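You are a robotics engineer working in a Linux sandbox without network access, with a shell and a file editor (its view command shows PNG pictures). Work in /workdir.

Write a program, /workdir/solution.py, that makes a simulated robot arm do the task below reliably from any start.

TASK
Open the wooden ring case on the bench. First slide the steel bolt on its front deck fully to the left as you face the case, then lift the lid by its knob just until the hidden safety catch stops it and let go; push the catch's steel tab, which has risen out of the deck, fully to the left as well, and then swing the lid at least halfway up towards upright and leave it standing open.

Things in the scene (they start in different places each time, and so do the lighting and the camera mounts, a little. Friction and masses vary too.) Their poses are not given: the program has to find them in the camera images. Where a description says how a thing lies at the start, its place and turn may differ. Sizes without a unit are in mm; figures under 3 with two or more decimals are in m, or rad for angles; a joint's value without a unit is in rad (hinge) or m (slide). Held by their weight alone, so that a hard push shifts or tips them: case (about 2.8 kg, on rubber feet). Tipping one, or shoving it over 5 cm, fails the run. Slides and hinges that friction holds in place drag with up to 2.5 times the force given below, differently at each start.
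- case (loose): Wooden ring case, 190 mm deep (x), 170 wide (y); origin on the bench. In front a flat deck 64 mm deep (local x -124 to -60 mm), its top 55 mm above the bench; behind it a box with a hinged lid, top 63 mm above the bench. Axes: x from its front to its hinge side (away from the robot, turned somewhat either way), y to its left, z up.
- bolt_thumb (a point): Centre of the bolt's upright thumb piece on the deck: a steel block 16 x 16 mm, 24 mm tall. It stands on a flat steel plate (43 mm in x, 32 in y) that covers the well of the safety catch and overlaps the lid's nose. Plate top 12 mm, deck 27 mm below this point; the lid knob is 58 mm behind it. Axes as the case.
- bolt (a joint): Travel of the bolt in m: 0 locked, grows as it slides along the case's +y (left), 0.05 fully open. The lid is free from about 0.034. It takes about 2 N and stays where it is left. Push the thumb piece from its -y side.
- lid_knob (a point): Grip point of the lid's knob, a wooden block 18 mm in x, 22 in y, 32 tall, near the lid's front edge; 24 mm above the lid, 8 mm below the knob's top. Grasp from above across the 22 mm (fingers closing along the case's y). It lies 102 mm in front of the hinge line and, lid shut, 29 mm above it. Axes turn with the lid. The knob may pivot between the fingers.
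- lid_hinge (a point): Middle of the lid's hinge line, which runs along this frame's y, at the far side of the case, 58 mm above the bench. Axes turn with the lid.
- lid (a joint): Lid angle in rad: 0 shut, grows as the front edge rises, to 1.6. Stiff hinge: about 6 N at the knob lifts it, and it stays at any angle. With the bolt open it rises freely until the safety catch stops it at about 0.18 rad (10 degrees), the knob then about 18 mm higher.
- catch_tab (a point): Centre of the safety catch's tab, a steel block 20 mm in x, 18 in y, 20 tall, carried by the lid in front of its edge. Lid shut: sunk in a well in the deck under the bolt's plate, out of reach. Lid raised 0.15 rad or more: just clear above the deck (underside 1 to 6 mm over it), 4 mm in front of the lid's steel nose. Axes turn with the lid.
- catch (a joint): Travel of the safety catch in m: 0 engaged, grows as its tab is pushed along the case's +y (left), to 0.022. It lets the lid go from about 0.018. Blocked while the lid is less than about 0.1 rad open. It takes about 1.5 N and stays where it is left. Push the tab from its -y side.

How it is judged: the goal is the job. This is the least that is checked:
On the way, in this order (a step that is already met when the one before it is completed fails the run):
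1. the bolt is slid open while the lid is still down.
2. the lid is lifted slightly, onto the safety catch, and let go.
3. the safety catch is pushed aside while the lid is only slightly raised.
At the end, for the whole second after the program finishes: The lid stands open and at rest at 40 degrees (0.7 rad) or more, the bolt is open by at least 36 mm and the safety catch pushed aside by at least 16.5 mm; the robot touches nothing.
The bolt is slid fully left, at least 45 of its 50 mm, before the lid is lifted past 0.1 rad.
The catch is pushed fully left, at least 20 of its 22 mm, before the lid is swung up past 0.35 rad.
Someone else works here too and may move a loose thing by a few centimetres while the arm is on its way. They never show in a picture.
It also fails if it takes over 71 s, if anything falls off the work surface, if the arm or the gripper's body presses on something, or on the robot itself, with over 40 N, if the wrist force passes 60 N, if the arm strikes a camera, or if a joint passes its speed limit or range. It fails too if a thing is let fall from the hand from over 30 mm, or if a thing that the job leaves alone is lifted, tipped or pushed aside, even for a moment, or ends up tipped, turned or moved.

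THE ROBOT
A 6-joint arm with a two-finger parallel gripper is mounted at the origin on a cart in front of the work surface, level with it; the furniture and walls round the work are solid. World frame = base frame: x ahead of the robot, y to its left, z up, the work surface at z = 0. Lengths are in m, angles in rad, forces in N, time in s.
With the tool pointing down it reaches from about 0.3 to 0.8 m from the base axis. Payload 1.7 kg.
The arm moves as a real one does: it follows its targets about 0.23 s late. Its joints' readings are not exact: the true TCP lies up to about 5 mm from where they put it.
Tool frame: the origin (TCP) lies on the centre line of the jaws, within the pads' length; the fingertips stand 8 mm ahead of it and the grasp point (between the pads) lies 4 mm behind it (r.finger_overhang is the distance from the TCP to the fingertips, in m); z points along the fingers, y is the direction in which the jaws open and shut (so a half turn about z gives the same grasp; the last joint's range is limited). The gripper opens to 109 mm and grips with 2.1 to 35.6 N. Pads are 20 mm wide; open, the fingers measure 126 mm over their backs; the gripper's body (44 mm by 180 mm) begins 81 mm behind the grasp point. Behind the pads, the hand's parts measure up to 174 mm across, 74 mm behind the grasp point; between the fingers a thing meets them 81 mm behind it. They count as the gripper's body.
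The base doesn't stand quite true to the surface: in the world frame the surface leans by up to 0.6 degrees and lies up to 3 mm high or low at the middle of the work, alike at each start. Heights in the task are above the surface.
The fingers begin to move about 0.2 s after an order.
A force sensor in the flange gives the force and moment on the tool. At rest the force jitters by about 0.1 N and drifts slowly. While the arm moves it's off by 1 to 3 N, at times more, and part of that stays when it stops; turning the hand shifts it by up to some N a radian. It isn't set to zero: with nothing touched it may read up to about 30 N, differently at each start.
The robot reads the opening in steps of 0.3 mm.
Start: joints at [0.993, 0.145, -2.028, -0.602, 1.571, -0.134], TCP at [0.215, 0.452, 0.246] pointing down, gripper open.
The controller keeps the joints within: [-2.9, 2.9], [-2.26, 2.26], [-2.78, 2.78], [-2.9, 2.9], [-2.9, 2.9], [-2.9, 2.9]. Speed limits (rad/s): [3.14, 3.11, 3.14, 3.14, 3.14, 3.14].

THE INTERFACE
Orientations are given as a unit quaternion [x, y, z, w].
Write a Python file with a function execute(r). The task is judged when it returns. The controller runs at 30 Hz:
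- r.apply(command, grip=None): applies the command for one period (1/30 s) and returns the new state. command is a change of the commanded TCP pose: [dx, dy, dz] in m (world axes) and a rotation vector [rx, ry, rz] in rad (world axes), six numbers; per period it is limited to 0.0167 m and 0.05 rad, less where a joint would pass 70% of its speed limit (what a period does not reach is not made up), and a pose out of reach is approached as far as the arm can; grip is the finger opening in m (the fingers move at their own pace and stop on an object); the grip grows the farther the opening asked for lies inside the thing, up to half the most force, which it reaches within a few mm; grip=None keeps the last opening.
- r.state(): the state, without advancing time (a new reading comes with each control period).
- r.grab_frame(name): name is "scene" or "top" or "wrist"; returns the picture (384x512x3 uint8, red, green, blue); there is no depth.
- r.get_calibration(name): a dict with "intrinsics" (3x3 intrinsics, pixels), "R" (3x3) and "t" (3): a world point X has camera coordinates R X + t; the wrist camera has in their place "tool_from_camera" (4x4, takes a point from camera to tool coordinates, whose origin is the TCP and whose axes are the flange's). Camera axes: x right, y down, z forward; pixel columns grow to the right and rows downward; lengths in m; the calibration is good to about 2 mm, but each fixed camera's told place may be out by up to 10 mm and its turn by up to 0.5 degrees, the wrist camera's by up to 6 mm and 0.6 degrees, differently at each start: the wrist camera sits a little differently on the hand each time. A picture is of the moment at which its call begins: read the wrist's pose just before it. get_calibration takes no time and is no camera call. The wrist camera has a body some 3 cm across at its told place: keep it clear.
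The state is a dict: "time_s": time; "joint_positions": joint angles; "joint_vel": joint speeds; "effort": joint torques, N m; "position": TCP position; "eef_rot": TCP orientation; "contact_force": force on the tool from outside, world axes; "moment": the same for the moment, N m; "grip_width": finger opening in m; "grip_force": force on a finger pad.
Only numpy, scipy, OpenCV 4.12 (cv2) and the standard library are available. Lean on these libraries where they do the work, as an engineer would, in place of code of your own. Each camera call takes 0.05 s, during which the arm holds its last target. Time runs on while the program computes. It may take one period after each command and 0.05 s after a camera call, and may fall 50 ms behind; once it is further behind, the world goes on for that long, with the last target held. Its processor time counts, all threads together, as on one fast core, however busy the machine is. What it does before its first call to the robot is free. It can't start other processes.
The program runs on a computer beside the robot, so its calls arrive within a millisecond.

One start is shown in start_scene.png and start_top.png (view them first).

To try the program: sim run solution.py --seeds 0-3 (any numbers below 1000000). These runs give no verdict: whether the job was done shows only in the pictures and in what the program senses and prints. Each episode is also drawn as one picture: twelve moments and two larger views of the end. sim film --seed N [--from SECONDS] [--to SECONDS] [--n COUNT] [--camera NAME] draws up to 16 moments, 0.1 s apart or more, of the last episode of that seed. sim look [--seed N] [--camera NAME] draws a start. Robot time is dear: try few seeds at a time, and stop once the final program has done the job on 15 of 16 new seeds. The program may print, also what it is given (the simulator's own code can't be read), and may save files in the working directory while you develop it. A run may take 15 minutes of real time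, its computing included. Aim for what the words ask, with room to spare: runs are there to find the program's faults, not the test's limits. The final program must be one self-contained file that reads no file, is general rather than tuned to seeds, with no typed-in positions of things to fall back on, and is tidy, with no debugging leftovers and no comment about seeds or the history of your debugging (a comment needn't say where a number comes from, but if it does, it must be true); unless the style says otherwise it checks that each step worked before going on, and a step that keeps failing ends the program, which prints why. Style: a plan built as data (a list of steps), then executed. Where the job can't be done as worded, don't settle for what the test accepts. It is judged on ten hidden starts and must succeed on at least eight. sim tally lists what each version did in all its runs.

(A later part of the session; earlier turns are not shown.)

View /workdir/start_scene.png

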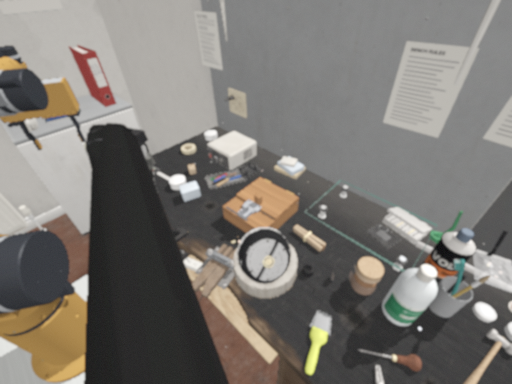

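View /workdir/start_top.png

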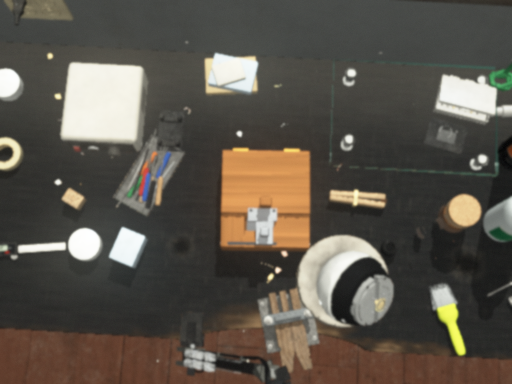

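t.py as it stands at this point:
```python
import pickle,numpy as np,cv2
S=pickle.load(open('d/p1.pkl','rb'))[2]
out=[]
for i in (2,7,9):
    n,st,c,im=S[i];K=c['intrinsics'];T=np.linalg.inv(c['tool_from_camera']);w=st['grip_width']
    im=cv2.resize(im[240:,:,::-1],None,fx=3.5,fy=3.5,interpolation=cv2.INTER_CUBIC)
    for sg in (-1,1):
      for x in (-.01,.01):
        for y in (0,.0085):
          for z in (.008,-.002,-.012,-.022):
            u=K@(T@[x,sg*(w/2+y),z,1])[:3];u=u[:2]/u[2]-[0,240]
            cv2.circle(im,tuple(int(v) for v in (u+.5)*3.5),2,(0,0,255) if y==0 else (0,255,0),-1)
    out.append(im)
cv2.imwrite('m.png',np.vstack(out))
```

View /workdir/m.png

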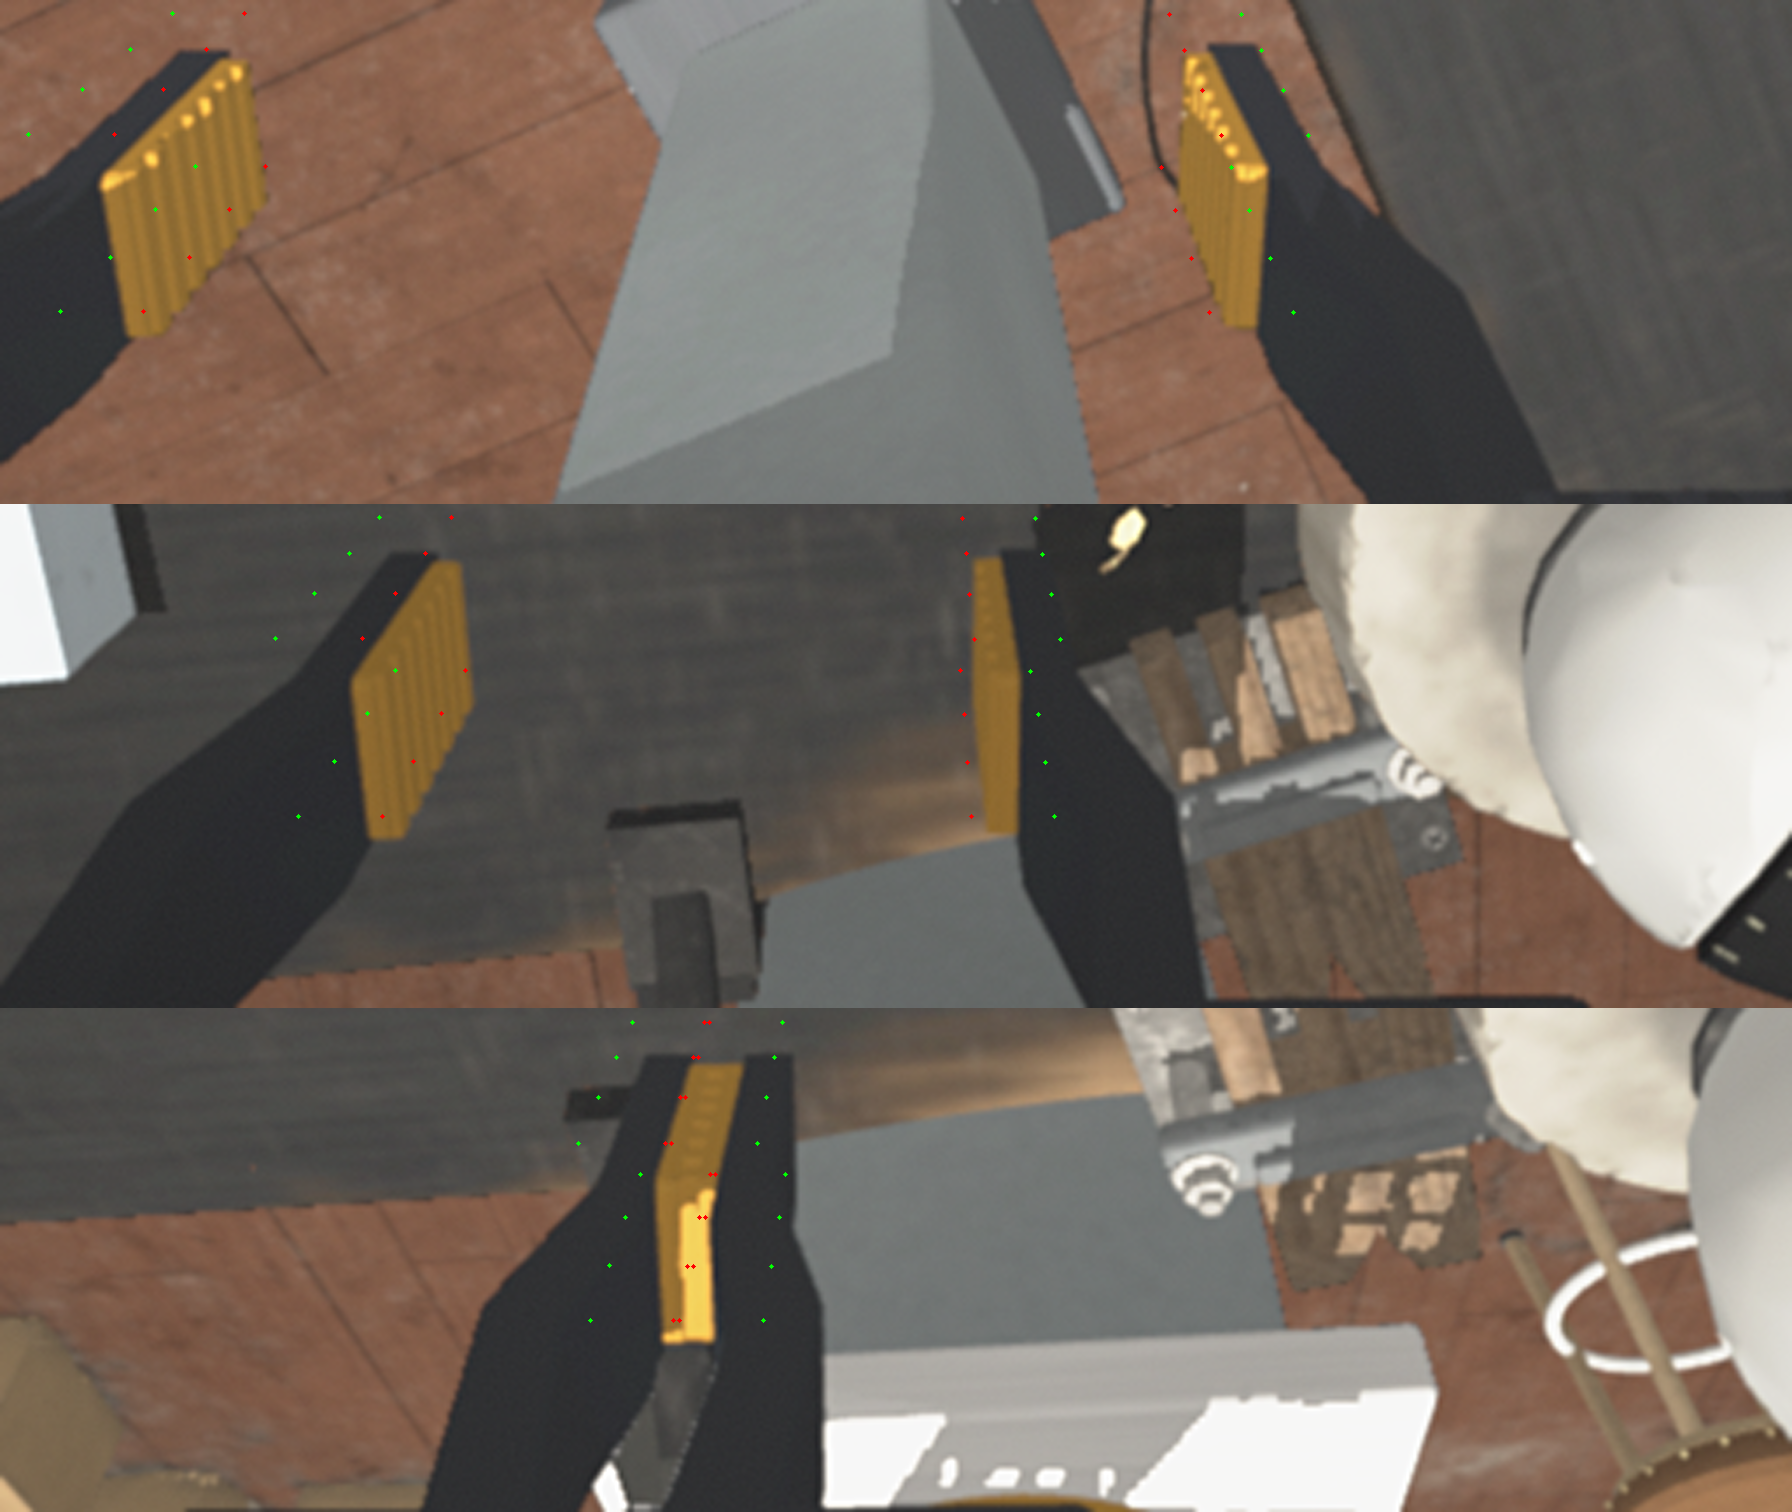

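```bash
cd /workdir; mkdir -p wr; for s in $(seq 0 15); do f=$(sim look --seed $s --camera wrist | awk '{print $2}'); cp $f wr/$s.png; done; cat > t.py <<'E'
import pickle,numpy as np,cv2,itertools
from scipy.optimize import least_squares
from scipy.spatial.transform import Rotation as Rot
np.set_printoptions(precision=2,suppress=True,linewidth=200)
S=pickle.load(open('d/p1.pkl','rb'))[2]
K=S[2][2]['intrinsics'];T0=S[2][2]['tool_from_camera']
D=np.array([[np.cos(a),np.sin(a)] for a in np.arange(16)*np.pi/8])
def pads(im,w):
    h=cv2.cvtColor(im,cv2.COLOR_RGB2HSV); m=cv2.inRange(h,(16,110,70),(32,255,255)); m[:230]=0
    n,l,st,ce=cv2.connectedComponentsWithStats(m); out=[]
    for sg in (-1,1):
        u=K@(np.linalg.inv(T0)@[0,sg*w/2,-.008,1])[:3];u=u[:2]/u[2]
        k=min((i for i in range(1,n) if st[i,4]>150),key=lambda i:np.linalg.norm(ce[i]-u))
        out.append((np.argwhere(l==k)[:,::-1]@D.T).max(0)+.4)
    return np.array(out),m
def model(x,dim,w):
    R=Rot.from_rotvec(x[3:6]).as_matrix()@T0[:3,:3];t=T0[:3,3]+x[:3];o=[]
    for sg in (-1,1):
        C=np.array(list(itertools.product((-dim[0],dim[0]),(sg*(w/2+dim[4]),sg*(w/2+dim[1])),(dim[2],dim[3]))))
        u=(C-t)@R@K.T;o.append((u[:,:2]/u[:,2:]@D.T).max(0))
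    return np.array(o)
obs=[(pads(S[i][3],S[i][1]['grip_width'])[0],S[i][1]['grip_width']) for i in (2,3,7,8)]
f=least_squares(lambda x:np.r_[np.ravel([model(x,[x[6],x[7],.0075,x[8],x[9]],w)-o for o,w in obs]),x[3:6]/.006*2],[0]*6+[.01,.003,-.02,0],x_scale=.001)
print(f.x*1000,f.fun.std()); dim=[f.x[6],f.x[7],.0075,f.x[8],f.x[9]]
ims=[];X=[]
for s in range(16):
    im=cv2.imread(f'wr/{s}.png')[...,::-1].copy();o,m=pads(im,.1087)
    f=least_squares(lambda x:np.r_[(model(x,dim,.1087)-o).ravel(),x[3:6]/.006*2],[0]*6,x_scale=.001);print(s,f.x*1000,f.fun.std().round(2));X.append(f.x)
    im[m>0]=(0,255,0);ims.append(im[230:,:,::-1])
print(np.mean(X,0)*1000)
cv2.imwrite('m.png',np.vstack([np.hstack(ims[i:i+2]) for i in range(0,16,2)]))
E
python3 t.py
```

View /workdir/m.png

```text
[  8.67   5.2  -26.84  17.29  36.44  35.55  12.17   8.55 -27.81   0.94] 20.313194097777785
0 [  6.08  -3.1  -18.96 -20.19  27.75  -0.53] 4.59
1 [  5.36   2.93 -20.4  -19.79  28.12  -3.98] 4.67
2 [  7.53  -1.75 -21.74 -12.93  25.88  -8.  ] 4.38
3 [  2.16  -1.42 -18.56 -19.1   29.07  -3.92] 4.6
4 [  1.42  -1.2  -26.01 -18.73  28.12  -0.88] 4.37
5 [ -2.3   -2.39 -23.45 -14.03  28.5   -7.59] 4.44
6 [  2.93  -2.97 -16.25 -18.14  27.95  -2.21] 4.57
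7 [  2.89   0.46 -19.86 -19.65  28.47  -2.13] 4.63
8 [  4.25   1.08 -20.16 -15.11  28.68  -9.31] 4.63
9 [  2.47  -3.59 -19.41 -15.89  28.08  -5.53] 4.5
10 [  6.69   2.73 -23.83 -19.64  25.65  -2.33] 4.4
11 [  8.16  -2.77 -23.38 -12.53  25.91  -7.23] 4.36
12 [  0.43  -0.72 -16.99 -18.32  29.    -6.15] 4.67
13 [  2.74  -4.15 -18.5  -14.28  27.7   -6.21] 4.44
14 [  5.39  -2.61 -19.77 -17.64  27.41  -4.55] 4.5
15 [  1.7    4.11 -17.08 -21.13  29.66  -6.96] 4.84
[  3.62  -0.96 -20.27 -17.32  27.87  -4.84]
```

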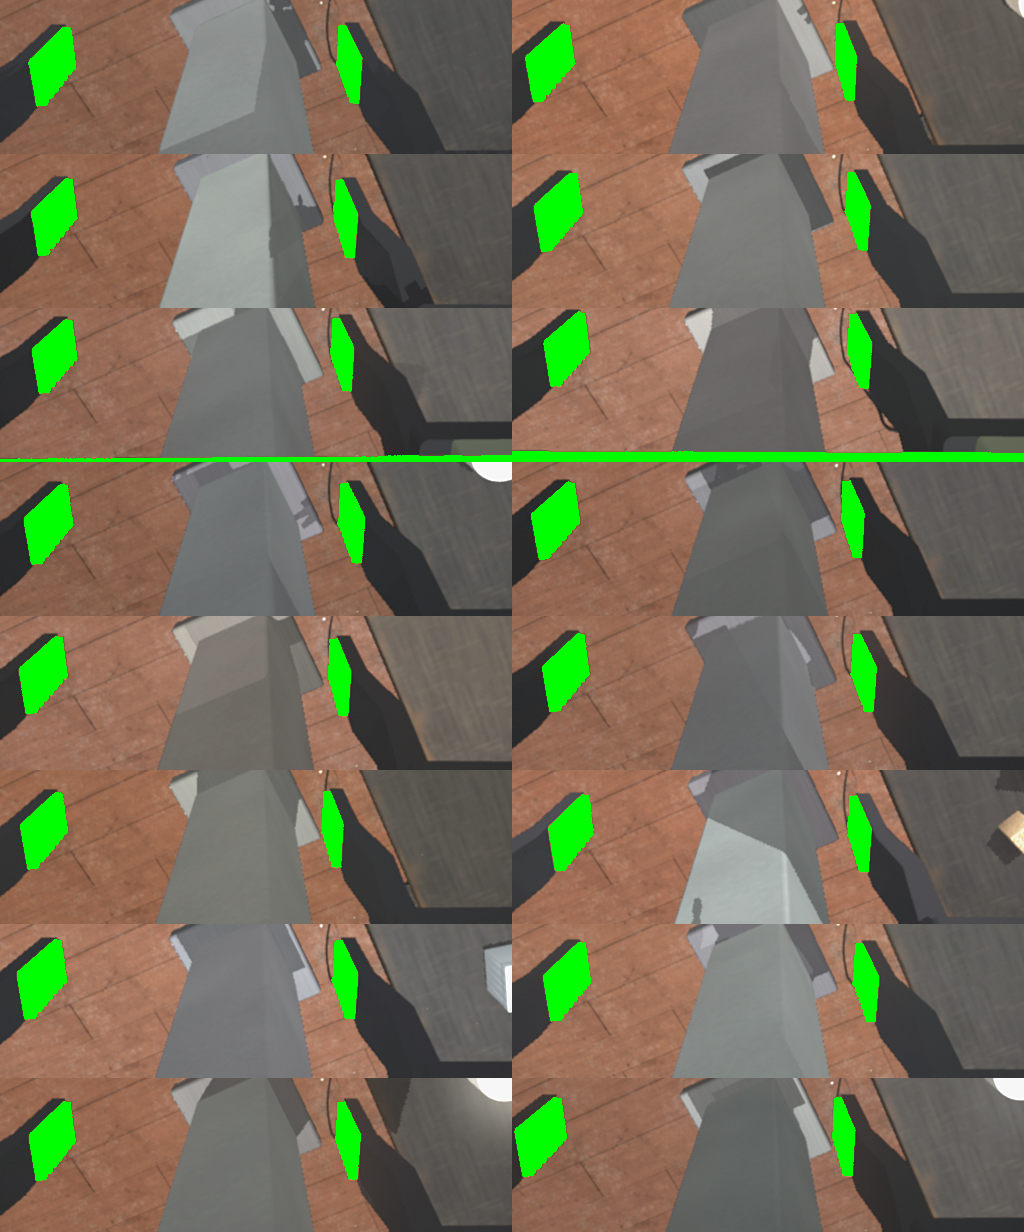

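```bash
cd /workdir; sed -i 's/for i in (2,3,7,8)/for i in (2,7,8)/' t.py; python3 t.py
```

```text
[  2.16  -2.11   4.25  -5.7    0.16   5.49   9.11   2.78 -18.97  -0.29] 0.5192695787962703
0 [ 2.17 -1.87  4.34 -4.53  0.11  5.68] 0.58
1 [ 1.43  4.04  3.29 -1.78  0.51  3.1 ] 0.44
2 [ 3.44 -0.74  1.74  2.49 -0.74 -2.69] 0.39
3 [-1.26 -0.21  4.75 -2.48  0.4   2.49] 0.45
4 [-1.82 -0.15 -2.28 -3.24  0.6   4.63] 0.51
5 [-5.03 -1.36 -0.    1.39 -0.23 -2.76] 0.4
6 [-0.61 -1.72  6.82 -2.02 -0.72  4.15] 0.51
7 [-0.68  1.59  3.63 -2.63  0.29  4.4 ] 0.44
8 [ 0.56  2.11  3.41  2.2   0.68 -3.53] 0.41
9 [-0.93 -2.4   3.83 -0.5  -0.3   0.36] 0.34
10 [ 2.59  3.76 -0.04 -2.5  -0.69  4.28] 0.45
11 [ 4.05 -1.78  0.18  2.05 -0.47 -2.02] 0.38
12 [-2.79  0.51  6.23 -1.04 -0.23  0.48] 0.48
13 [-0.68 -3.01  4.65  0.91 -0.71 -0.94] 0.31
14 [ 1.57 -1.43  3.58 -1.93 -0.18  1.65] 0.41
15 [-1.82  5.3   6.45 -1.63  0.64  0.67] 0.37
[ 0.01  0.16  3.16 -0.95 -0.07  1.25]
```

```bash
cd /workdir; cat > solution.py <<'E'
"""Open the ring case: slide the bolt, lift the lid onto its catch, push the catch, swing the lid up.

The job is the list PLAN at the end of the file. Each step is an action and a check of its result.
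Lengths are in m, angles in rad, forces in N. "Case frame": x from front to hinge, y left, z up.
"""
import itertools
from collections import namedtuple

import cv2
import numpy as np
from scipy.ndimage import map_coordinates
from scipy.optimize import least_squares
from scipy.spatial.transform import Rotation

RATE = 30
TIME_LIMIT = 71.0
ATTEMPTS = 3
UP = np.array([0.0, 0.0, 1.0])


class StepFailed(Exception):
    """A step did not work; the message says why."""


def require(condition, reason):
    if not condition:
        raise StepFailed(reason)


# ---------------------------------------------------------------- the case

FRONT, LID_FRONT, BACK, HALF_WIDTH = -0.124, -0.060, 0.066, 0.085
DECK_TOP, LID_TOP = 0.055, 0.063
HINGE = np.array([0.066, 0.0, 0.058])
KNOB = np.array([-0.036, 0.0, 0.087])
KNOB_RADIUS = np.linalg.norm(KNOB - HINGE)
KNOB_WIDTH = 0.022
CATCH_ANGLE = 0.18
OPEN_ANGLE = 0.95

# contact: where the fingers' rear edge meets the top edge of the block's -y face (case frame, lid shut).
# depth: how far the lowest fingertip corner reaches below that. edge: a point on the -y edge of the
# steel that the camera measures the travel by.
Slide = namedtuple("Slide", "name contact depth edge travel on_lid")
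BOLT = Slide("bolt", (-0.086, -0.008, 0.094), 0.016, (-0.092, -0.016, 0.070), 0.050, False)
CATCH = Slide("catch", (-0.087, -0.009, 0.055), 0.017, (-0.092, -0.009, 0.055), 0.022, True)


class Case(namedtuple("Case", "x y z yaw lid")):
    """Pose of the case in the world, and its lid angle."""

    def turn(self):
        return Rotation.from_rotvec(self.yaw * UP)

    def world(self, points, on_lid=False):
        if on_lid:
            points = HINGE + Rotation.from_rotvec([0, self.lid, 0]).apply(points - HINGE)
        return self.turn().apply(points) + self[:3]

    def knob(self, lid):
        return self._replace(lid=lid).world(KNOB, on_lid=True)

    def hand(self, pitch, roll):
        """Tool orientation: jaws across the case, wrist leaning to its back (pitch) and left (roll)."""
        return self.turn() * Rotation.from_euler("XYX", [-roll, pitch, np.pi])


# ---------------------------------------------------------------- room for the arm

SHOULDER_HEIGHT, UPPER_ARM, FOREARM = 0.2706, 0.3608, 0.2908
WRIST_LINK, WRIST_OFFSET, TOOL_LENGTH = 0.2038, 0.0668, 0.2164
ENOUGH_ROOM = 0.022

# The lamp clamped to the bench's front edge stands under the forearm: capsules (end, end, radius).
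LAMP = [((0.270, 0.081, 0.075), (0.263, -0.059, 0.380), 0.022),
        ((0.263, -0.059, 0.380), (0.269, -0.077, 0.437), 0.016),
        ((0.269, -0.077, 0.437), (0.212, -0.068, 0.463), 0.016),
        ((0.207, -0.100, 0.462), (0.160, -0.290, 0.485), 0.033)]
LAMP_CENTRES = np.vstack([np.linspace(a, b, 16) for a, b, _ in LAMP])
LAMP_RADII = np.repeat([radius for _, _, radius in LAMP], 16)


def lamp_clearance(tcp, turns):
    """Gap between the arm and the lamp for each tool orientation; -1 where the pose is out of reach."""
    axis = np.atleast_2d(turns.apply(UP))
    wrist = tcp - TOOL_LENGTH * axis
    azimuth = np.arctan2(wrist[:, 1], wrist[:, 0]) - np.arcsin(WRIST_OFFSET / np.hypot(*wrist[:, :2].T))
    unturn = np.exp(-1j * azimuth)[:, None]

    def in_arm_plane(points):
        """As (outward + i * up, leftward)."""
        flat = (points[..., 0] + 1j * points[..., 1]) * unturn
        return flat.real + 1j * points[..., 2], flat.imag

    pointing = in_arm_plane(axis[:, None])[0]
    shoulder = 1j * SHOULDER_HEIGHT
    joint4 = in_arm_plane(wrist[:, None])[0] - WRIST_LINK * 1j * pointing / abs(pointing)
    span = abs(joint4 - shoulder)
    bend = np.arccos(np.clip((UPPER_ARM ** 2 + span ** 2 - FOREARM ** 2) / (2 * UPPER_ARM * span), -1, 1))
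    elbow = shoulder + UPPER_ARM * (joint4 - shoulder) / span * np.exp(1j * bend)
    lamp, side = in_arm_plane(LAMP_CENTRES)

    def gap(start, end, radius, right, left):
        link = end - start
        along = np.clip(((lamp - start) * np.conj(link)).real / (abs(link) ** 2 + 1e-12), 0, 1)
        radial = abs(lamp - start - along * link) - radius
        lateral = np.maximum(right - side, side - left)
        return (np.hypot(np.maximum(radial, 0), np.maximum(lateral, 0)) - LAMP_RADII).min(axis=1)

    gaps = np.min([gap(shoulder, elbow, 0.038, 0.037, 0.103), gap(elbow, elbow, 0.050, -0.020, 0.150),
                   gap(elbow, joint4, 0.030, -0.028, 0.028), gap(joint4, joint4, 0.040, -0.068, 0.080)], axis=0)
    return np.where(span[:, 0] < UPPER_ARM + FOREARM - 0.015, gaps, -1.0)


def choose_lean(case, points, max_pitch, max_roll):
    """One roll, and a pitch for each TCP point, that lean no more than it takes to clear the lamp."""
    pitches = np.linspace(0.1, max_pitch, 10)
    options = []
    for roll in np.linspace(0, max_roll, 7):
        turns = Rotation.concatenate([case.hand(pitch, roll) for pitch in pitches])
        room = np.minimum([lamp_clearance(point, turns) for point in points], ENOUGH_ROOM)
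        best = (room - 0.004 * abs(pitches - 0.3)).argmax(axis=1)
        options.append((room[range(len(points)), best].min(), roll, pitches[best]))
    room, roll, chosen = max(options, key=lambda option: option[0] - 0.015 * option[1])
    require(room > 0, "no arm posture reaches the case without touching the lamp")
    return roll, chosen


# ---------------------------------------------------------------- motion

GRASP_POINT = np.array([0.0, 0.0, -0.004])
LEADING_CORNER = np.array([0.010, -0.0085, 0.008])  # lowest corner of the shut fingers when they lean


class Arm:
    """Keeps the commanded TCP pose and moves it smoothly, watching the wrist force."""

    def __init__(self, robot):
        self.robot = robot
        self.position, self.turn = self.measured_pose()
        self.force_zero = self.raw_force()

    def measured_pose(self):
        state = self.robot.state()
        return np.array(state["position"]), Rotation.from_quat(state["eef_rot"])

    def raw_force(self):
        return np.array(self.robot.state()["contact_force"])

    def force(self):
        return self.raw_force() - self.force_zero

    def command(self, position, turn, grip=None):
        self.robot.apply(np.r_[position - self.position, (turn * self.turn.inv()).as_rotvec()], grip)
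        self.position, self.turn = position, turn

    def hold(self, seconds, grip=None):
        for _ in range(round(seconds * RATE)):
            self.command(self.position, self.turn, grip)

    def settle(self):
        """Wait for the free arm to stand still, then take that as the zero of force."""
        self.hold(0.25)
        for _ in range(RATE):
            if np.abs(self.robot.state()["joint_vel"]).max() < 0.01:
                break
            self.hold(1 / RATE)
        self.force_zero = self.raw_force()
        position, turn = self.measured_pose()
        if np.linalg.norm(position - self.position) > 0.003:
            self.position, self.turn = position, turn

    def move(self, position, turn=None, speed=0.15, grip=None, force_limit=15.0):
        start, start_turn = self.position, self.turn
        rotation = np.zeros(3) if turn is None else (turn * start_turn.inv()).as_rotvec()
        seconds = 1.5 * max(np.linalg.norm(position - start) / speed, np.linalg.norm(rotation) / 0.9, 0.2)
        for t in np.linspace(0, 1, int(seconds * RATE) + 1)[1:]:
            share = t * t * (3 - 2 * t)
            self.command(start + share * (position - start),
                         Rotation.from_rotvec(share * rotation) * start_turn, grip)
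            if np.linalg.norm(self.force()) > force_limit:
                self.yield_to_contact()
                raise StepFailed("the hand met something on its way")

    def yield_to_contact(self):
        """Draw the target back to where the arm is, so that it stops pressing on."""
        position = self.measured_pose()[0]
        for point in np.linspace(self.position, position, 3)[1:]:
            self.command(point, self.turn)

    def drive_to_stop(self, path, length, speed, force_limit):
        """Follow path(distance) until a stop, expected at `length`, shows as a rise over the sliding drag."""
        distance, resistance, slow_periods = 0.0, [], 0
        while distance < length + 0.006:
            slow = distance > length - 0.004
            slow_periods += slow
            distance += (0.004 if slow else speed) / RATE
            self.command(path(distance), self.turn)
            ahead = path(distance + 0.001) - self.position
            resistance.append(-self.force() @ ahead / np.linalg.norm(ahead))
            stopped = slow_periods > 4 and resistance[-1] > np.median(resistance[-15:]) + 3.0
            if stopped or resistance[-1] > force_limit:
                break
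        self.yield_to_contact()


# ---------------------------------------------------------------- vision

class View:
    """A picture with the pose of the camera that took it."""

    def __init__(self, image, intrinsics, rotation, origin):
        self.image, self.intrinsics, self.rotation, self.origin = image, intrinsics, rotation, origin

    def project(self, points):
        rays = (points - self.origin) @ self.rotation @ self.intrinsics.T
        return rays[..., :2] / rays[..., 2:]

    def onto_plane(self, pixels, height):
        rays = np.c_[pixels, np.ones(len(pixels))] @ np.linalg.inv(self.intrinsics).T @ self.rotation.T
        return self.origin + rays * (height - self.origin[2]) / rays[:, 2:]

    def colour_mask(self, low, high):
        return cv2.inRange(cv2.cvtColor(self.image, cv2.COLOR_RGB2HSV), low, high)

    def wood(self):
        return self.colour_mask((8, 95, 60), (27, 255, 255))

    def warmth(self):
        """Red minus blue: high on wood, lit or shaded, and near zero on steel and on the bench."""
        return self.image[..., 0].astype(np.float32) - self.image[..., 2]


def sample(image, pixels):
    """Image values at (column, row) positions; NaN outside the picture."""
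    return map_coordinates(image, [pixels[..., 1], pixels[..., 0]], output=float, order=1, cval=np.nan)


def box_corners(xs, ys, zs):
    return np.array(list(itertools.product(xs, ys, zs)))


def fit_camera_to_pads(view, opening):
    """Correct the wrist camera's pose on the hand so that the yellow pads appear where they are seen."""
    angles = np.arange(16) * np.pi / 8
    directions = np.array([np.cos(angles), np.sin(angles)])
    pads = [box_corners((-0.0091, 0.0091), side * (opening / 2 + np.array([-0.0003, 0.0028])), (-0.019, 0.0075))
            for side in (-1, 1)]
    count, labels, stats, centres = cv2.connectedComponentsWithStats(view.colour_mask((16, 110, 70), (32, 255, 255)))
    blobs = [i for i in range(1, count) if stats[i, cv2.CC_STAT_AREA] > 150]
    require(len(blobs) >= 2, "the finger pads are not seen")
    extents = []
    for pad in pads:
        blob = min(blobs, key=lambda i: np.linalg.norm(centres[i] - view.project(pad.mean(axis=0))))
        extents.append((np.argwhere(labels == blob)[:, ::-1] @ directions).max(axis=0) + 0.4)

    def corrected(change):
        rotation = Rotation.from_rotvec(change[3:]).as_matrix() @ view.rotation
        return View(None, view.intrinsics, rotation, view.origin + change[:3])

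    def residuals(change):
        expected = [(corrected(change).project(pad) @ directions).max(axis=0) for pad in pads]
        return np.r_[np.ravel(expected) - np.ravel(extents), change[3:] / 0.003]

    fit = least_squares(residuals, np.zeros(6), x_scale=0.001, loss="soft_l1")
    require(np.median(abs(fit.fun)) < 1.0 and np.linalg.norm(fit.x[:3]) < 0.015, "the finger pads do not fit")
    return corrected(fit.x)


def find_case_from_above(view):
    """Rough pose of the shut case: the wood-coloured rectangle of its size."""
    mask = cv2.morphologyEx(view.colour_mask((8, 95, 130), (27, 255, 255)), cv2.MORPH_CLOSE, np.ones((5, 5)))
    outlines = cv2.findContours(mask, cv2.RETR_EXTERNAL, cv2.CHAIN_APPROX_SIMPLE)[0]
    for outline in sorted(outlines, key=cv2.contourArea, reverse=True)[:5]:
        points = view.onto_plane(outline[:, 0], LID_TOP)[:, :2]
        centre, size, degrees = cv2.minAreaRect(np.float32(points))
        if np.allclose(sorted(size), (2 * HALF_WIDTH, BACK - FRONT), atol=0.025):
            yaw = np.radians((degrees + 45) % 90 - 45)
            x, y = np.array(centre) - (FRONT + BACK) / 2 * np.array([np.cos(yaw), np.sin(yaw)])
            return Case(x, y, 0.0, yaw, 0.0)
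    raise StepFailed("the case is not seen from above")


def outline_model():
    """Points on the top edges of the deck and the lid, as (point, outward direction, on the lid, edge name)."""
    rows = []
    for side, name in ((1, "left"), (-1, "right")):
        rows += [((x, side * HALF_WIDTH, DECK_TOP), (0, side, 0), False, name)
                 for x in np.linspace(FRONT + 0.005, LID_FRONT - 0.015, 14)]
        rows += [((x, side * HALF_WIDTH, LID_TOP), (0, side, 0), True, name)
                 for x in np.linspace(LID_FRONT + 0.005, BACK - 0.01, 20)]
    rows += [((FRONT, y, DECK_TOP), (-1, 0, 0), False, "front") for y in np.linspace(-0.08, 0.08, 40)]
    return [np.array(column) for column in zip(*rows)]


OUTLINE, OUTWARD, ON_LID, EDGE_NAME = outline_model()


def outline_pixels(view, case, margin=0.0):
    points = OUTLINE + margin * OUTWARD
    return view.project(np.where(ON_LID[:, None], case.world(points, on_lid=True), case.world(points)))


def match_outline(view, case, image, reach):
    """For each outline point: the nearby pixel where `image` falls off outwards, and the edge's normal."""
    pixels = outline_pixels(view, case)
    normals = outline_pixels(view, case, 0.001) - pixels
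    normals /= np.linalg.norm(normals, axis=1, keepdims=True)
    offsets = np.arange(-reach - 2, reach + 2.1, 0.5)
    profiles = sample(image, pixels[:, None] + offsets[:, None] * normals[:, None])
    inside, outside = profiles[:, :-8], profiles[:, 8:]
    fall = np.nan_to_num(np.where(outside < 0.5 * inside, inside - outside, 0))
    strongest = fall.max(axis=1, keepdims=True)
    near_peak = abs(np.arange(fall.shape[1]) - fall.argmax(axis=1)[:, None]) <= 6
    weights = np.maximum(fall - 0.6 * strongest, 0) * near_peak + 1e-9
    shift = weights @ offsets[4:-4] / weights.sum(axis=1)
    return pixels + shift[:, None] * normals, normals, strongest[:, 0] > 25


def fit_case(view, hidden, case, free):
    """Refine the fields `free` of `case` so that its outline lies on the wood's edge in the picture."""
    wood = cv2.morphologyEx(view.wood() & ~hidden, cv2.MORPH_OPEN, np.ones((3, 3)))
    outlines = cv2.findContours(wood, cv2.RETR_EXTERNAL, cv2.CHAIN_APPROX_SIMPLE)[0]
    middle = view.project(case.world(np.array([-0.02, 0.0, LID_TOP]), on_lid=True))
    hulls = [cv2.convexHull(outline) for outline in outlines if cv2.contourArea(outline) > 5000]
    require(hulls, "the case is not in the wrist camera's view")
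    hull = max(hulls, key=lambda hull: cv2.pointPolygonTest(hull, tuple(middle), True))
    silhouette = cv2.fillConvexPoly(np.zeros(wood.shape, np.float32), hull, 100)
    warmth = view.warmth()
    silhouette[hidden > 0] = warmth[hidden > 0] = np.nan

    for image, reach, tolerance in ((silhouette, 110, 6.0), (warmth, 10, 1.0), (warmth, 3, 0.5)):
        targets, normals, found = match_outline(view, case, image, reach)
        require(found.sum() >= 15, "too little of the case's outline is seen")

        def misfit(values):
            trial = case._replace(**dict(zip(free, values)))
            return ((outline_pixels(view, trial) - targets) * normals).sum(axis=1)[found]

        fit = least_squares(misfit, [getattr(case, name) for name in free], x_scale="jac",
                            loss="soft_l1" if image is silhouette else "cauchy", f_scale=tolerance,
                            xtol=1e-4, ftol=1e-3, max_nfev=25)
        case = case._replace(**dict(zip(free, fit.x)))
    agreeing = list(EDGE_NAME[found][abs(fit.fun) < 1.5])
    needed = ("left", "right", "front") if "x" in free else ("left", "right")
    require(all(agreeing.count(name) >= 5 for name in needed), "the case's outline does not fit the picture")
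    return case


def slide_travel(view, case, slide):
    """How far a slide stands open, from where wood gives way to its steel."""
    travels = np.arange(-0.010, slide.travel + 0.0161, 0.0005)
    points = box_corners((-0.002, 0, 0.002), travels, (0,)) + slide.edge
    warmth = sample(view.warmth(), view.project(case.world(points, slide.on_lid))).reshape(3, -1)
    steel = (warmth < 30).mean(axis=0)
    score = [steel[i:i + 20].mean() - steel[i - 8:i].mean() for i in range(8, len(travels) - 19)]
    require(max(score) > 0.6, f"the {slide.name} is not seen")
    return travels[8 + int(np.argmax(score))]


# ---------------------------------------------------------------- the job

HOVER_HEIGHT = 0.145
GRASP_OPENING = 0.052


class Job:
    """The actions and checks that PLAN is made of, and what is known about the case."""

    def __init__(self, robot):
        self.robot = robot
        self.arm = Arm(robot)
        self.camera = None
        self.case = None
        self.view = None

    def look(self, free=None):
        """Bring the case's pose up to date from a wrist picture."""
        self.arm.settle()
        position, turn = self.arm.measured_pose()
        half = self.robot.state()["grip_width"] / 2
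        image = self.robot.grab_frame("wrist")
        self.view = View(image, self.camera.intrinsics, turn.as_matrix() @ self.camera.rotation,
                         position + turn.apply(self.camera.origin))
        fingers = np.zeros(image.shape[:2], np.uint8)
        for side in (-1, 1):
            corners = box_corners((-0.013, 0.013), (side * (half - 0.003), side * (half + 0.016)), (-0.07, 0.011))
            cv2.fillConvexPoly(fingers, cv2.convexHull(np.int32(self.camera.project(corners))), 255)
        self.case = fit_case(self.view, fingers, self.case, free or Case._fields[:5 if self.case.lid else 4])

    def reach(self, pose_for, grip):
        """Come down onto pose_for(case), looking first from straight above it in case the case has moved."""
        for _ in range(4):
            position, turn = pose_for(self.case)
            self.arm.move(np.r_[position[:2], HOVER_HEIGHT], turn, grip=grip)
            self.look()
            seen, turn = pose_for(self.case)
            if np.linalg.norm(seen - position) < 0.008:
                self.arm.move(np.r_[seen[:2], HOVER_HEIGHT - 0.015], turn)
                self.arm.move(seen, speed=0.06, force_limit=8.0)
                self.arm.settle()
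                return
        raise StepFailed("the case does not stay in one place")

    def rise(self, grip=None):
        """Let go and go straight up, clear of the case."""
        if grip is not None:
            self.arm.hold(0.7, grip)
        height = max(HOVER_HEIGHT, self.case.knob(self.case.lid)[2] + 0.045, self.arm.position[2])
        self.arm.move(np.r_[self.arm.position[:2], height], speed=0.1, force_limit=np.inf)

    def calibrate(self):
        self.arm.hold(0.8, grip=0.09)
        told = self.robot.get_calibration("wrist")
        mount = np.array(told["tool_from_camera"])
        view = View(self.robot.grab_frame("wrist"), np.array(told["intrinsics"]), mount[:3, :3], mount[:3, 3])
        self.camera = fit_camera_to_pads(view, self.robot.state()["grip_width"])

    def find_case(self):
        told = self.robot.get_calibration("top")
        rotation = np.array(told["R"]).T
        self.case = find_case_from_above(
            View(self.robot.grab_frame("top"), np.array(told["intrinsics"]), rotation, -rotation @ told["t"]))

    def survey(self):
        self.arm.move(self.case.world(np.array([-0.09, 0.0, 0.26])), self.case.hand(0.3, 0.15), speed=0.28, grip=0.0)
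        self.look()

    def push(self, slide):
        """Push a slide to its left stop with the side of the shut fingers."""
        gap = 0.007
        done = max(slide_travel(self.view, self.case, slide) - 0.003, 0.0) if self.pushed == slide else 0.0
        self.pushed = slide

        def start_pose(case):
            contact = case.world(np.add(slide.contact, (0, done - gap, 0)), slide.on_lid)
            roll, (pitch,) = choose_lean(case, [contact + case.turn().apply([-0.012, -0.012, -0.005])], 0.55, 0.45)
            turn = case.hand(pitch, roll)
            axis = turn.apply(UP)
            return contact - axis * slide.depth / axis[2] - turn.apply(LEADING_CORNER), turn

        self.reach(start_pose, grip=0.0)
        start, left = self.arm.position, self.case.turn().apply([0, 1, 0])
        self.arm.drive_to_stop(lambda d: start + d * left, gap + slide.travel - done, 0.02, force_limit=14.0)
        self.arm.move(self.arm.position - 0.006 * left, force_limit=np.inf)
        self.rise()

    pushed = None

    def grasp_knob(self, angles):
        """Take the knob; returns the hand's roll and its pitch at each lid angle still to come."""
        def lean(case):
            return choose_lean(case, [case.knob(lid) for lid in [case.lid, *angles]], 0.55, 0.24)

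        def grasp_pose(case):
            roll, pitches = lean(case)
            turn = case.hand(pitches[0], roll)
            return case.knob(case.lid) - turn.apply(GRASP_POINT), turn

        self.reach(grasp_pose, GRASP_OPENING)
        self.arm.hold(0.9, grip=0.0)
        width = self.robot.state()["grip_width"]
        require(-0.004 < width - KNOB_WIDTH < 0.008, f"the fingers closed to {width * 1000:.0f} mm, not on the knob")
        return lean(self.case)

    def lift_onto_catch(self):
        self.grasp_knob([])
        case = self.case
        offset = self.arm.position - case.knob(case.lid)
        self.arm.drive_to_stop(lambda d: case.knob(case.lid + d / KNOB_RADIUS) + offset,
                               (CATCH_ANGLE - case.lid) * KNOB_RADIUS, 0.01, force_limit=21.0)
        self.case = case._replace(lid=CATCH_ANGLE)
        self.rise(GRASP_OPENING)

    def swing_open(self):
        angles = np.linspace(self.case.lid, OPEN_ANGLE, 4)
        roll, pitches = self.grasp_knob(angles[1:])
        angles[0] = self.case.lid
        for t in np.linspace(0, 1, 4 * RATE):
            lid = angles[0] + t * t * (3 - 2 * t) * (OPEN_ANGLE - angles[0])
            turn = self.case.hand(np.interp(lid, angles, pitches), roll)
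            self.arm.command(self.case.knob(lid) - turn.apply(GRASP_POINT), turn)
            if np.linalg.norm(self.arm.force()) > 25.0:
                self.arm.yield_to_contact()
                self.case = self.case._replace(lid=lid)
                raise StepFailed("the lid does not give")
        self.arm.hold(0.3)
        self.case = self.case._replace(lid=OPEN_ANGLE)
        self.rise(GRASP_OPENING)

    def check_slide(self, slide):
        self.look()
        travel = slide_travel(self.view, self.case, slide)
        require(travel > slide.travel - 0.002, f"the {slide.name} is only {travel * 1000:.1f} mm open")
        return f"{travel * 1000:.1f} mm"

    def check_lid(self, least, free=None):
        self.look(free)
        require(self.case.lid > least, f"the lid is only {self.case.lid:.2f} rad open")
        return f"{self.case.lid:.3f} rad"


Step = namedtuple("Step", "name action check", defaults=[None])

PLAN = [
    Step("calibrate the wrist camera", Job.calibrate),
    Step("find the case", Job.find_case),
    Step("look at the case closely", Job.survey),
    Step("slide the bolt", lambda job: job.push(BOLT), lambda job: job.check_slide(BOLT)),
    Step("lift the lid onto the catch", Job.lift_onto_catch, lambda job: job.check_lid(0.15)),
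    Step("push the catch", lambda job: job.push(CATCH), lambda job: job.check_slide(CATCH)),
    Step("swing the lid open", Job.swing_open, lambda job: job.check_lid(np.pi / 4, ["lid"])),
]


def execute(r):
    job = Job(r)
    for step in PLAN:
        try:
            step.action(job)
            result = step.check(job) if step.check else ""
            print(f"{r.state()['time_s']:5.1f} s  done: {step.name} {result}")
        except StepFailed as failure:
            print(f"{step.name}: {failure}")
            return
E
cat > t.py <<'E'
import pickle,time,numpy as np,solution as s,clr,ik
from solution import *
np.set_printoptions(precision=4,suppress=True,linewidth=200)
S=pickle.load(open('d/p1.pkl','rb'))[2];S2=pickle.load(open('d/p2.pkl','rb'))[2]
c=S[2][2];T=c['tool_from_camera']
t=time.process_time();cam=fit_camera_to_pads(View(S[2][3],c['intrinsics'],T[:3,:3],T[:3,3]),S[2][1]['grip_width']);print(cam.origin-T[:3,3],time.process_time()-t)
c=S[0][2];case=find_case_from_above(View(S[0][3],c['intrinsics'],c['R'].T,-c['R'].T@c['t']));print(case)
class F:
    def __init__(s,x): s.x=x
    def state(s): return s.x[1]
    def grab_frame(s,n): return s.x[3]
for x in S[7:10]+S2[9:12]:
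  for d in ((0,0),(.03,.02),(-.03,-.03)):
    j=Job(F(x));j.arm.settle=lambda:0;j.camera=cam;j.case=case._replace(x=case.x+d[0],y=case.y+d[1])
    t=time.process_time()
    try: j.look();print(np.array(j.case),round(time.process_time()-t,3),slide_travel(j.view,j.case,BOLT))
    except StepFailed as e: print(e)
t=time.process_time();print(choose_lean(case,[case.knob(0)],.55,.24),time.process_time()-t)
for p in (.1,.4): print(lamp_clearance(case.knob(0),case.hand(p,.1)),clr.clear(ik.ik(case.knob(0),case.hand(p,.1))))
E
python3 t.py
```

```text
[ 0.0021 -0.0017  0.0044] 0.016422009000000015
Case(x=np.float64(0.6223271122346846), y=np.float64(0.01211383584262366), z=0.0, yaw=np.float64(-0.09280850082817137), lid=0.0)
[ 0.6127  0.0152 -0.0079 -0.09    0.    ] 0.02 0.004000000000000012
[ 0.6127  0.0152 -0.0078 -0.0905  0.    ] 0.025 0.0035000000000000118
[ 0.6127  0.0152 -0.0079 -0.09    0.    ] 0.023 0.004000000000000012
[ 0.6124  0.0149 -0.0063 -0.0883  0.    ] 0.024 0.0035000000000000118
[ 0.6133  0.0149 -0.0049 -0.0893  0.    ] 0.03 0.0035000000000000118
[ 0.6116  0.0146 -0.0076 -0.0884  0.    ] 0.024 0.004000000000000012
[ 0.6119  0.015  -0.0058 -0.0865  0.    ] 0.026 0.0035000000000000118
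the case's outline does not fit the picture
[ 0.6098  0.0145 -0.0079 -0.0849  0.    ] 0.027 0.004500000000000013
[ 0.6224  0.0232  0.008  -0.0817  0.    ] 0.021 0.00150000000000001
[ 0.6276  0.025   0.0137 -0.0595  0.    ] 0.023 0.004000000000000012
[ 0.6311  0.0222  0.0073 -0.0823  0.    ] 0.024 0.0005000000000000091
[ 0.6119  0.0135 -0.0063 -0.086   0.    ] 0.024 0.004500000000000013
the case's outline does not fit the picture
[ 0.6086  0.0137 -0.0094 -0.0936  0.    ] 0.025 0.002500000000000011
[ 0.6098  0.0151 -0.0061 -0.0878  0.    ] 0.028 8.673617379884035e-18
the case's outline does not fit the picture
[ 0.6078  0.0151 -0.0073 -0.0843  0.    ] 0.028 0.004500000000000013
(np.float64(0.0), array([0.35])) 0.004564051999999874
[0.0174] 0.017382125366264795
[0.0291] 0.029099004621855884
```

```bash
cd /workdir; cat >> t.py <<'E'
out=[]
for x in S[7:10]+S2[11:12]:
    j=Job(F(x));j.arm.settle=lambda:0;j.camera=cam;j.case=case;j.look();j.look();print(np.array(j.case))
    v=j.view;im=cv2.resize(v.image[...,::-1],None,fx=2,fy=2,interpolation=cv2.INTER_CUBIC)
    tg,n,f=match_outline(v,j.case,v.warmth(),3);px=outline_pixels(v,j.case);print(np.round(((tg-px)*n).sum(1)*f,1))
    pts=np.vstack([box_corners((-.102,-.086),(-.008,.008),(.094,)),box_corners((-.045,-.027),(-.011,.011),(.095,)),box_corners((-.092,),(-.016,.016),(.07,)),box_corners((-.06,),(-.085,.085),(.063,))])
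    for p in np.vstack([px,v.project(j.case.world(pts))]): cv2.circle(im,tuple(np.int32((p+.5)*2)),2,(0,255,0),-1)
    out.append(im[:600,100:900])
cv2.imwrite('m.png',np.vstack([np.hstack(out[:2]),np.hstack(out[2:])]))
E
python3 t.py | tail -n +24
```

View /workdir/m.png

```text
[ 0.6127  0.0152 -0.0079 -0.0899  0.    ]
[ 0.8  0.9  1.   0.8  0.9  0.9  0.9  0.8  0.9  1.   0.8  0.8  0.8  0.7 -0.   0.1 -0.   0.1 -0.1  0.1 -0.2 -0.1 -0.1 -0.3 -0.1 -0.4 -0.4 -0.5 -0.6 -0.4 -0.8 -0.6 -0.6 -0.9  0.3  0.1  0.   0.1  0.1
  0.2  0.1  0.3  0.2  0.1  0.   0.   0.2  0.   0.3 -0.1 -0.   0.1 -0.1 -0.   0.1  0.1 -0.1 -0.1  0.  -0.  -0.2 -0.  -0.  -0.2 -0.3 -0.2 -0.2 -0.2 -0.4 -0.4 -0.4 -0.5  0.2  0.3 -0.1 -0.2 -0.4 -0.2
  0.1 -0.2 -0.2 -0.2 -0.2  0.1  0.1  0.  -0.   0.  -0.   0.   0.   0.   0.   0.6  0.7  0.7  0.7  0.6 -0.  -0.1  0.2  0.   0.  -0.  -0.   0.2  0.1  0. ]
[ 0.6117  0.0146 -0.0074 -0.0893  0.    ]
[ 1.2  1.1  1.2  1.3  1.3  1.1  1.1  1.1  1.   1.   0.9  0.9  0.9  0.8 -0.2 -0.2 -0.1 -0.  -0.3 -0.2 -0.3 -0.4 -0.6 -0.9 -0.9  0.   0.   0.   0.   0.   0.   0.   0.   0.   0.1  0.   0.2 -0.   0.1
  0.   0.1  0.   0.1  0.2  0.1  0.1  0.   0.1 -0.  -0.1 -0.1  0.  -0.1 -0.2 -0.1 -0.  -0.1 -0.   0.   0.   0.   0.   0.   0.   0.   0.   0.   0.  -0.2 -0.3 -0.3 -0.3 -0.1 -0.1 -0.1 -0.2 -0.5 -0.5
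  0.1  0.  -0.  -0.  -0.   0.2  0.2 -0.   0.   0.  -0.   0.  -0.   0.   0.   0.6  0.8  0.8  0.7  1.   0.2  0.1  0.1  0.1  0.1  0.2  0.1  0.1 -0.  -0.1]
[ 0.6117  0.015  -0.0061 -0.0863  0.    ]
[ 0.3  0.4  0.2  0.3  0.3  0.2  0.1  0.1 -0.1 -0.2 -0.2 -0.3 -0.4 -0.4 -2.  -2.1 -2.2 -2.3 -2.4 -2.5 -2.6 -2.7 -2.8  0.   0.   0.   0.   0.   0.   0.   0.   0.   0.   0.   0.2  0.3 -0.4 -0.   0.2
  0.3  0.2  0.2  0.2  0.3 -1.3 -0.4  0.4  0.4  0.1  0.2  0.2  0.1  0.2  0.2  0.3  0.3  0.2  0.   0.   0.   0.   0.   0.   0.   0.   0.   0.   0.  -0.  -1.  -0.1 -0.1 -0.2 -0.2 -0.2 -0.3 -0.4 -0.5
 -0.1  0.1  0.1 -0.   0.   0.2  0.3 -0.   0.   0.   0.   0.   0.  -0.   0.   0.7  0.7  0.7  0.8  0.8 -0.1 -0.1 -0.  -0.1 -0.1 -0.1 -0.  -0.  -0.4 -0.5]
[ 0.6093  0.0152 -0.0064 -0.0867  0.    ]
[ 1.8  1.8  1.7  1.6  1.5  1.5  1.4  1.3  1.3  1.3  1.3  1.2  1.2  1.1 -0.1 -0.3 -0.5 -0.5 -0.8 -0.8 -1.  -1.2 -1.5 -1.6 -1.6 -1.9 -2.2 -2.4 -2.6  0.   0.   0.   0.   0.   0.1  0.1  0.1  0.2  0.
 -0.   0.  -0.1  0.4  0.  -0.1  0.1  0.   0.   0.  -0.3 -0.1  0.  -0.1  0.  -0.  -0.1 -0.   0.   0.2  0.1 -0.   0.   0.   0.   0.   0.2  0.   0.  -0.2 -0.3 -0.3 -0.4 -0.4 -0.2 -0.2 -0.3 -0.4 -0.2
 -0.2 -0.2 -0.3 -0.3 -0.3  0.6  0.5  0.   0.   0.   0.  -0.   0.   0.   0.  -0.   0.9  1.   1.   0.9  0.4  0.4  0.3  0.3  0.2  0.2  0.2  0.2 -0.7 -0.8]
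```

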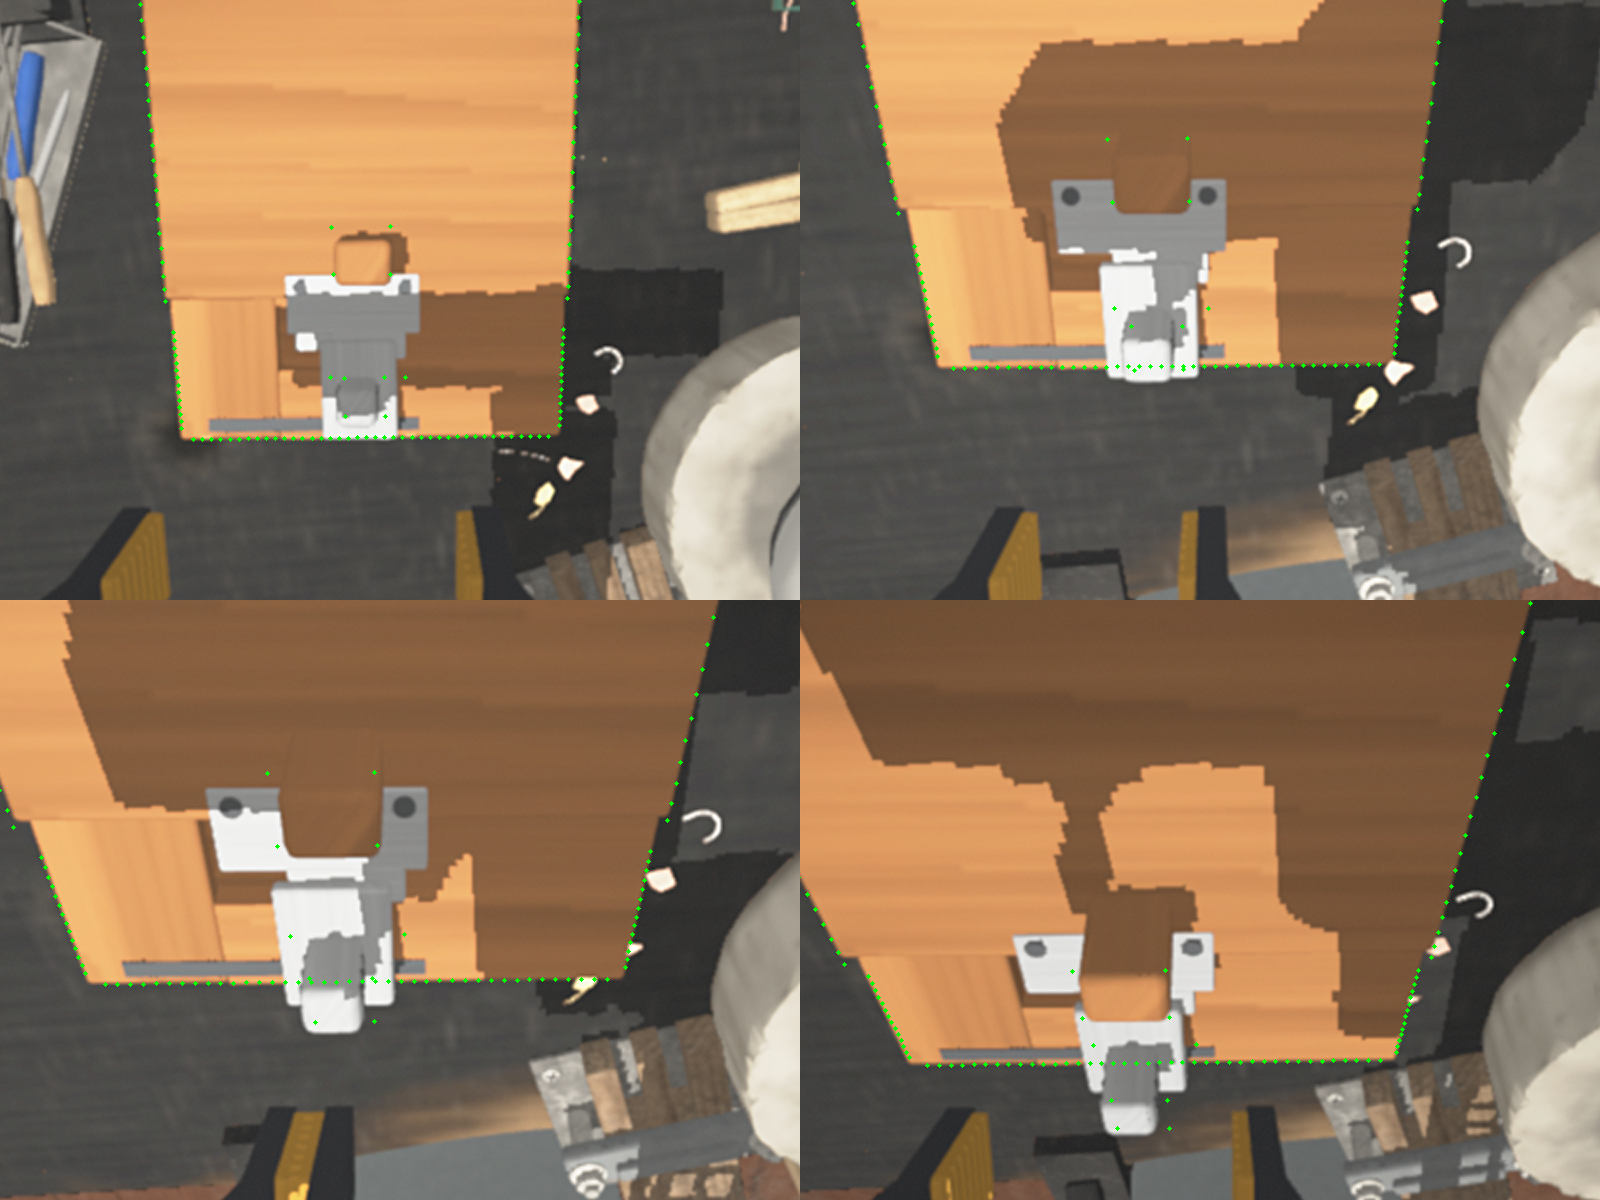

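```bash
cd /workdir; cat > t2.py <<'E'
exec(open('t.py').read().split('for x in S[7')[0])
obs=[]
for x in S[7:10]+S2[11:12]:
    j=Job(F(x));j.arm.settle=lambda:0;j.camera=cam;j.case=case;j.look();j.look()
    tg,n,f=match_outline(j.view,j.case,j.view.warmth(),4);obs.append((j.view,tg[f],n[f],f))
def proj(v,P,k,fs):
    c=(P-v.origin)@v.rotation;u=c[:,:2]/c[:,2:];u=u*(1+k*(u**2).sum(1,keepdims=True));return u*v.intrinsics[0,0]*(1+fs)+v.intrinsics[:2,2]
def res(x,m):
    k,fs,rx,ry,h=x[:5]*m;r=[]
    for i,(v,tg,n,f) in enumerate(obs):
        p=x[5+4*i:9+4*i];P=Rotation.from_euler('xyz',[rx,ry,p[3]]).apply(OUTLINE+np.outer(ON_LID,[0,0,h]))+p[:3]
        r.append(((proj(v,P[f],k,fs)-tg)*n).sum(1))
    return np.r_[np.concatenate(r),x[:5]*.01]
for m in ([0,0,0,0,0],[1,0,0,0,0],[0,0,1,1,0],[1,0,1,1,0],[1,1,1,1,0],[1,1,1,1,1]):
    f=least_squares(res,np.r_[np.zeros(5),np.tile(j.case[:4],4)],args=(np.array(m),),loss='soft_l1',f_scale=.3,x_scale='jac');print(m,f.cost,f.x[:5],'\n',f.x[5:].reshape(4,4))
E
python3 t2.py
```

```text
[ 0.0021 -0.0017  0.0044] 0.016455007999999882
Case(x=np.float64(0.6223271122346846), y=np.float64(0.01211383584262366), z=0.0, yaw=np.float64(-0.09280850082817137), lid=0.0)
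[0, 0, 0, 0, 0] 30.761144950297265 [0. 0. 0. 0. 0.] 
 [[ 0.6127  0.0152 -0.0078 -0.0906]
 [ 0.6118  0.0146 -0.0071 -0.0894]
 [ 0.611   0.0144 -0.0068 -0.0903]
 [ 0.6088  0.015  -0.0068 -0.0885]]
[1, 0, 0, 0, 0] 19.99611883746818 [-0.051 -0.    -0.    -0.    -0.   ] 
 [[ 0.6134  0.0153 -0.0054 -0.091 ]
 [ 0.6132  0.0147 -0.0048 -0.0895]
 [ 0.6129  0.0146 -0.0046 -0.0891]
 [ 0.611   0.0151 -0.0052 -0.0891]]
[0, 0, 1, 1, 0] 10.99430712363869 [ 0.      0.      0.0121  0.0314 -0.    ] 
 [[ 0.6118  0.0158 -0.0091 -0.0913]
 [ 0.6109  0.015  -0.0095 -0.0927]
 [ 0.6101  0.0145 -0.0096 -0.095 ]
 [ 0.6084  0.0153 -0.0095 -0.094 ]]
[1, 0, 1, 1, 0] 10.574690235015483 [ 0.0269 -0.      0.0125  0.0458 -0.    ] 
 [[ 0.611   0.0158 -0.0107 -0.0913]
 [ 0.6098  0.015  -0.0117 -0.0931]
 [ 0.6087  0.0145 -0.0119 -0.0957]
 [ 0.6072  0.0152 -0.0115 -0.0948]]
[1, 1, 1, 1, 0] 9.048468433943787 [ 0.0374  0.0198  0.0124  0.0327 -0.    ] 
 [[ 0.6095  0.0158 -0.0175 -0.0918]
 [ 0.607   0.0151 -0.0158 -0.0933]
 [ 0.6057  0.0147 -0.0143 -0.0958]
 [ 0.6037  0.0154 -0.0135 -0.0948]]
[1, 1, 1, 1, 1] 8.392250621914776 [ 0.0296  0.0162  0.0121  0.0233 -0.0009] 
 [[ 0.6104  0.0158 -0.015  -0.0918]
 [ 0.6082  0.015  -0.0136 -0.0932]
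 [ 0.6071  0.0146 -0.0123 -0.0955]
 [ 0.605   0.0154 -0.0117 -0.0946]]
```

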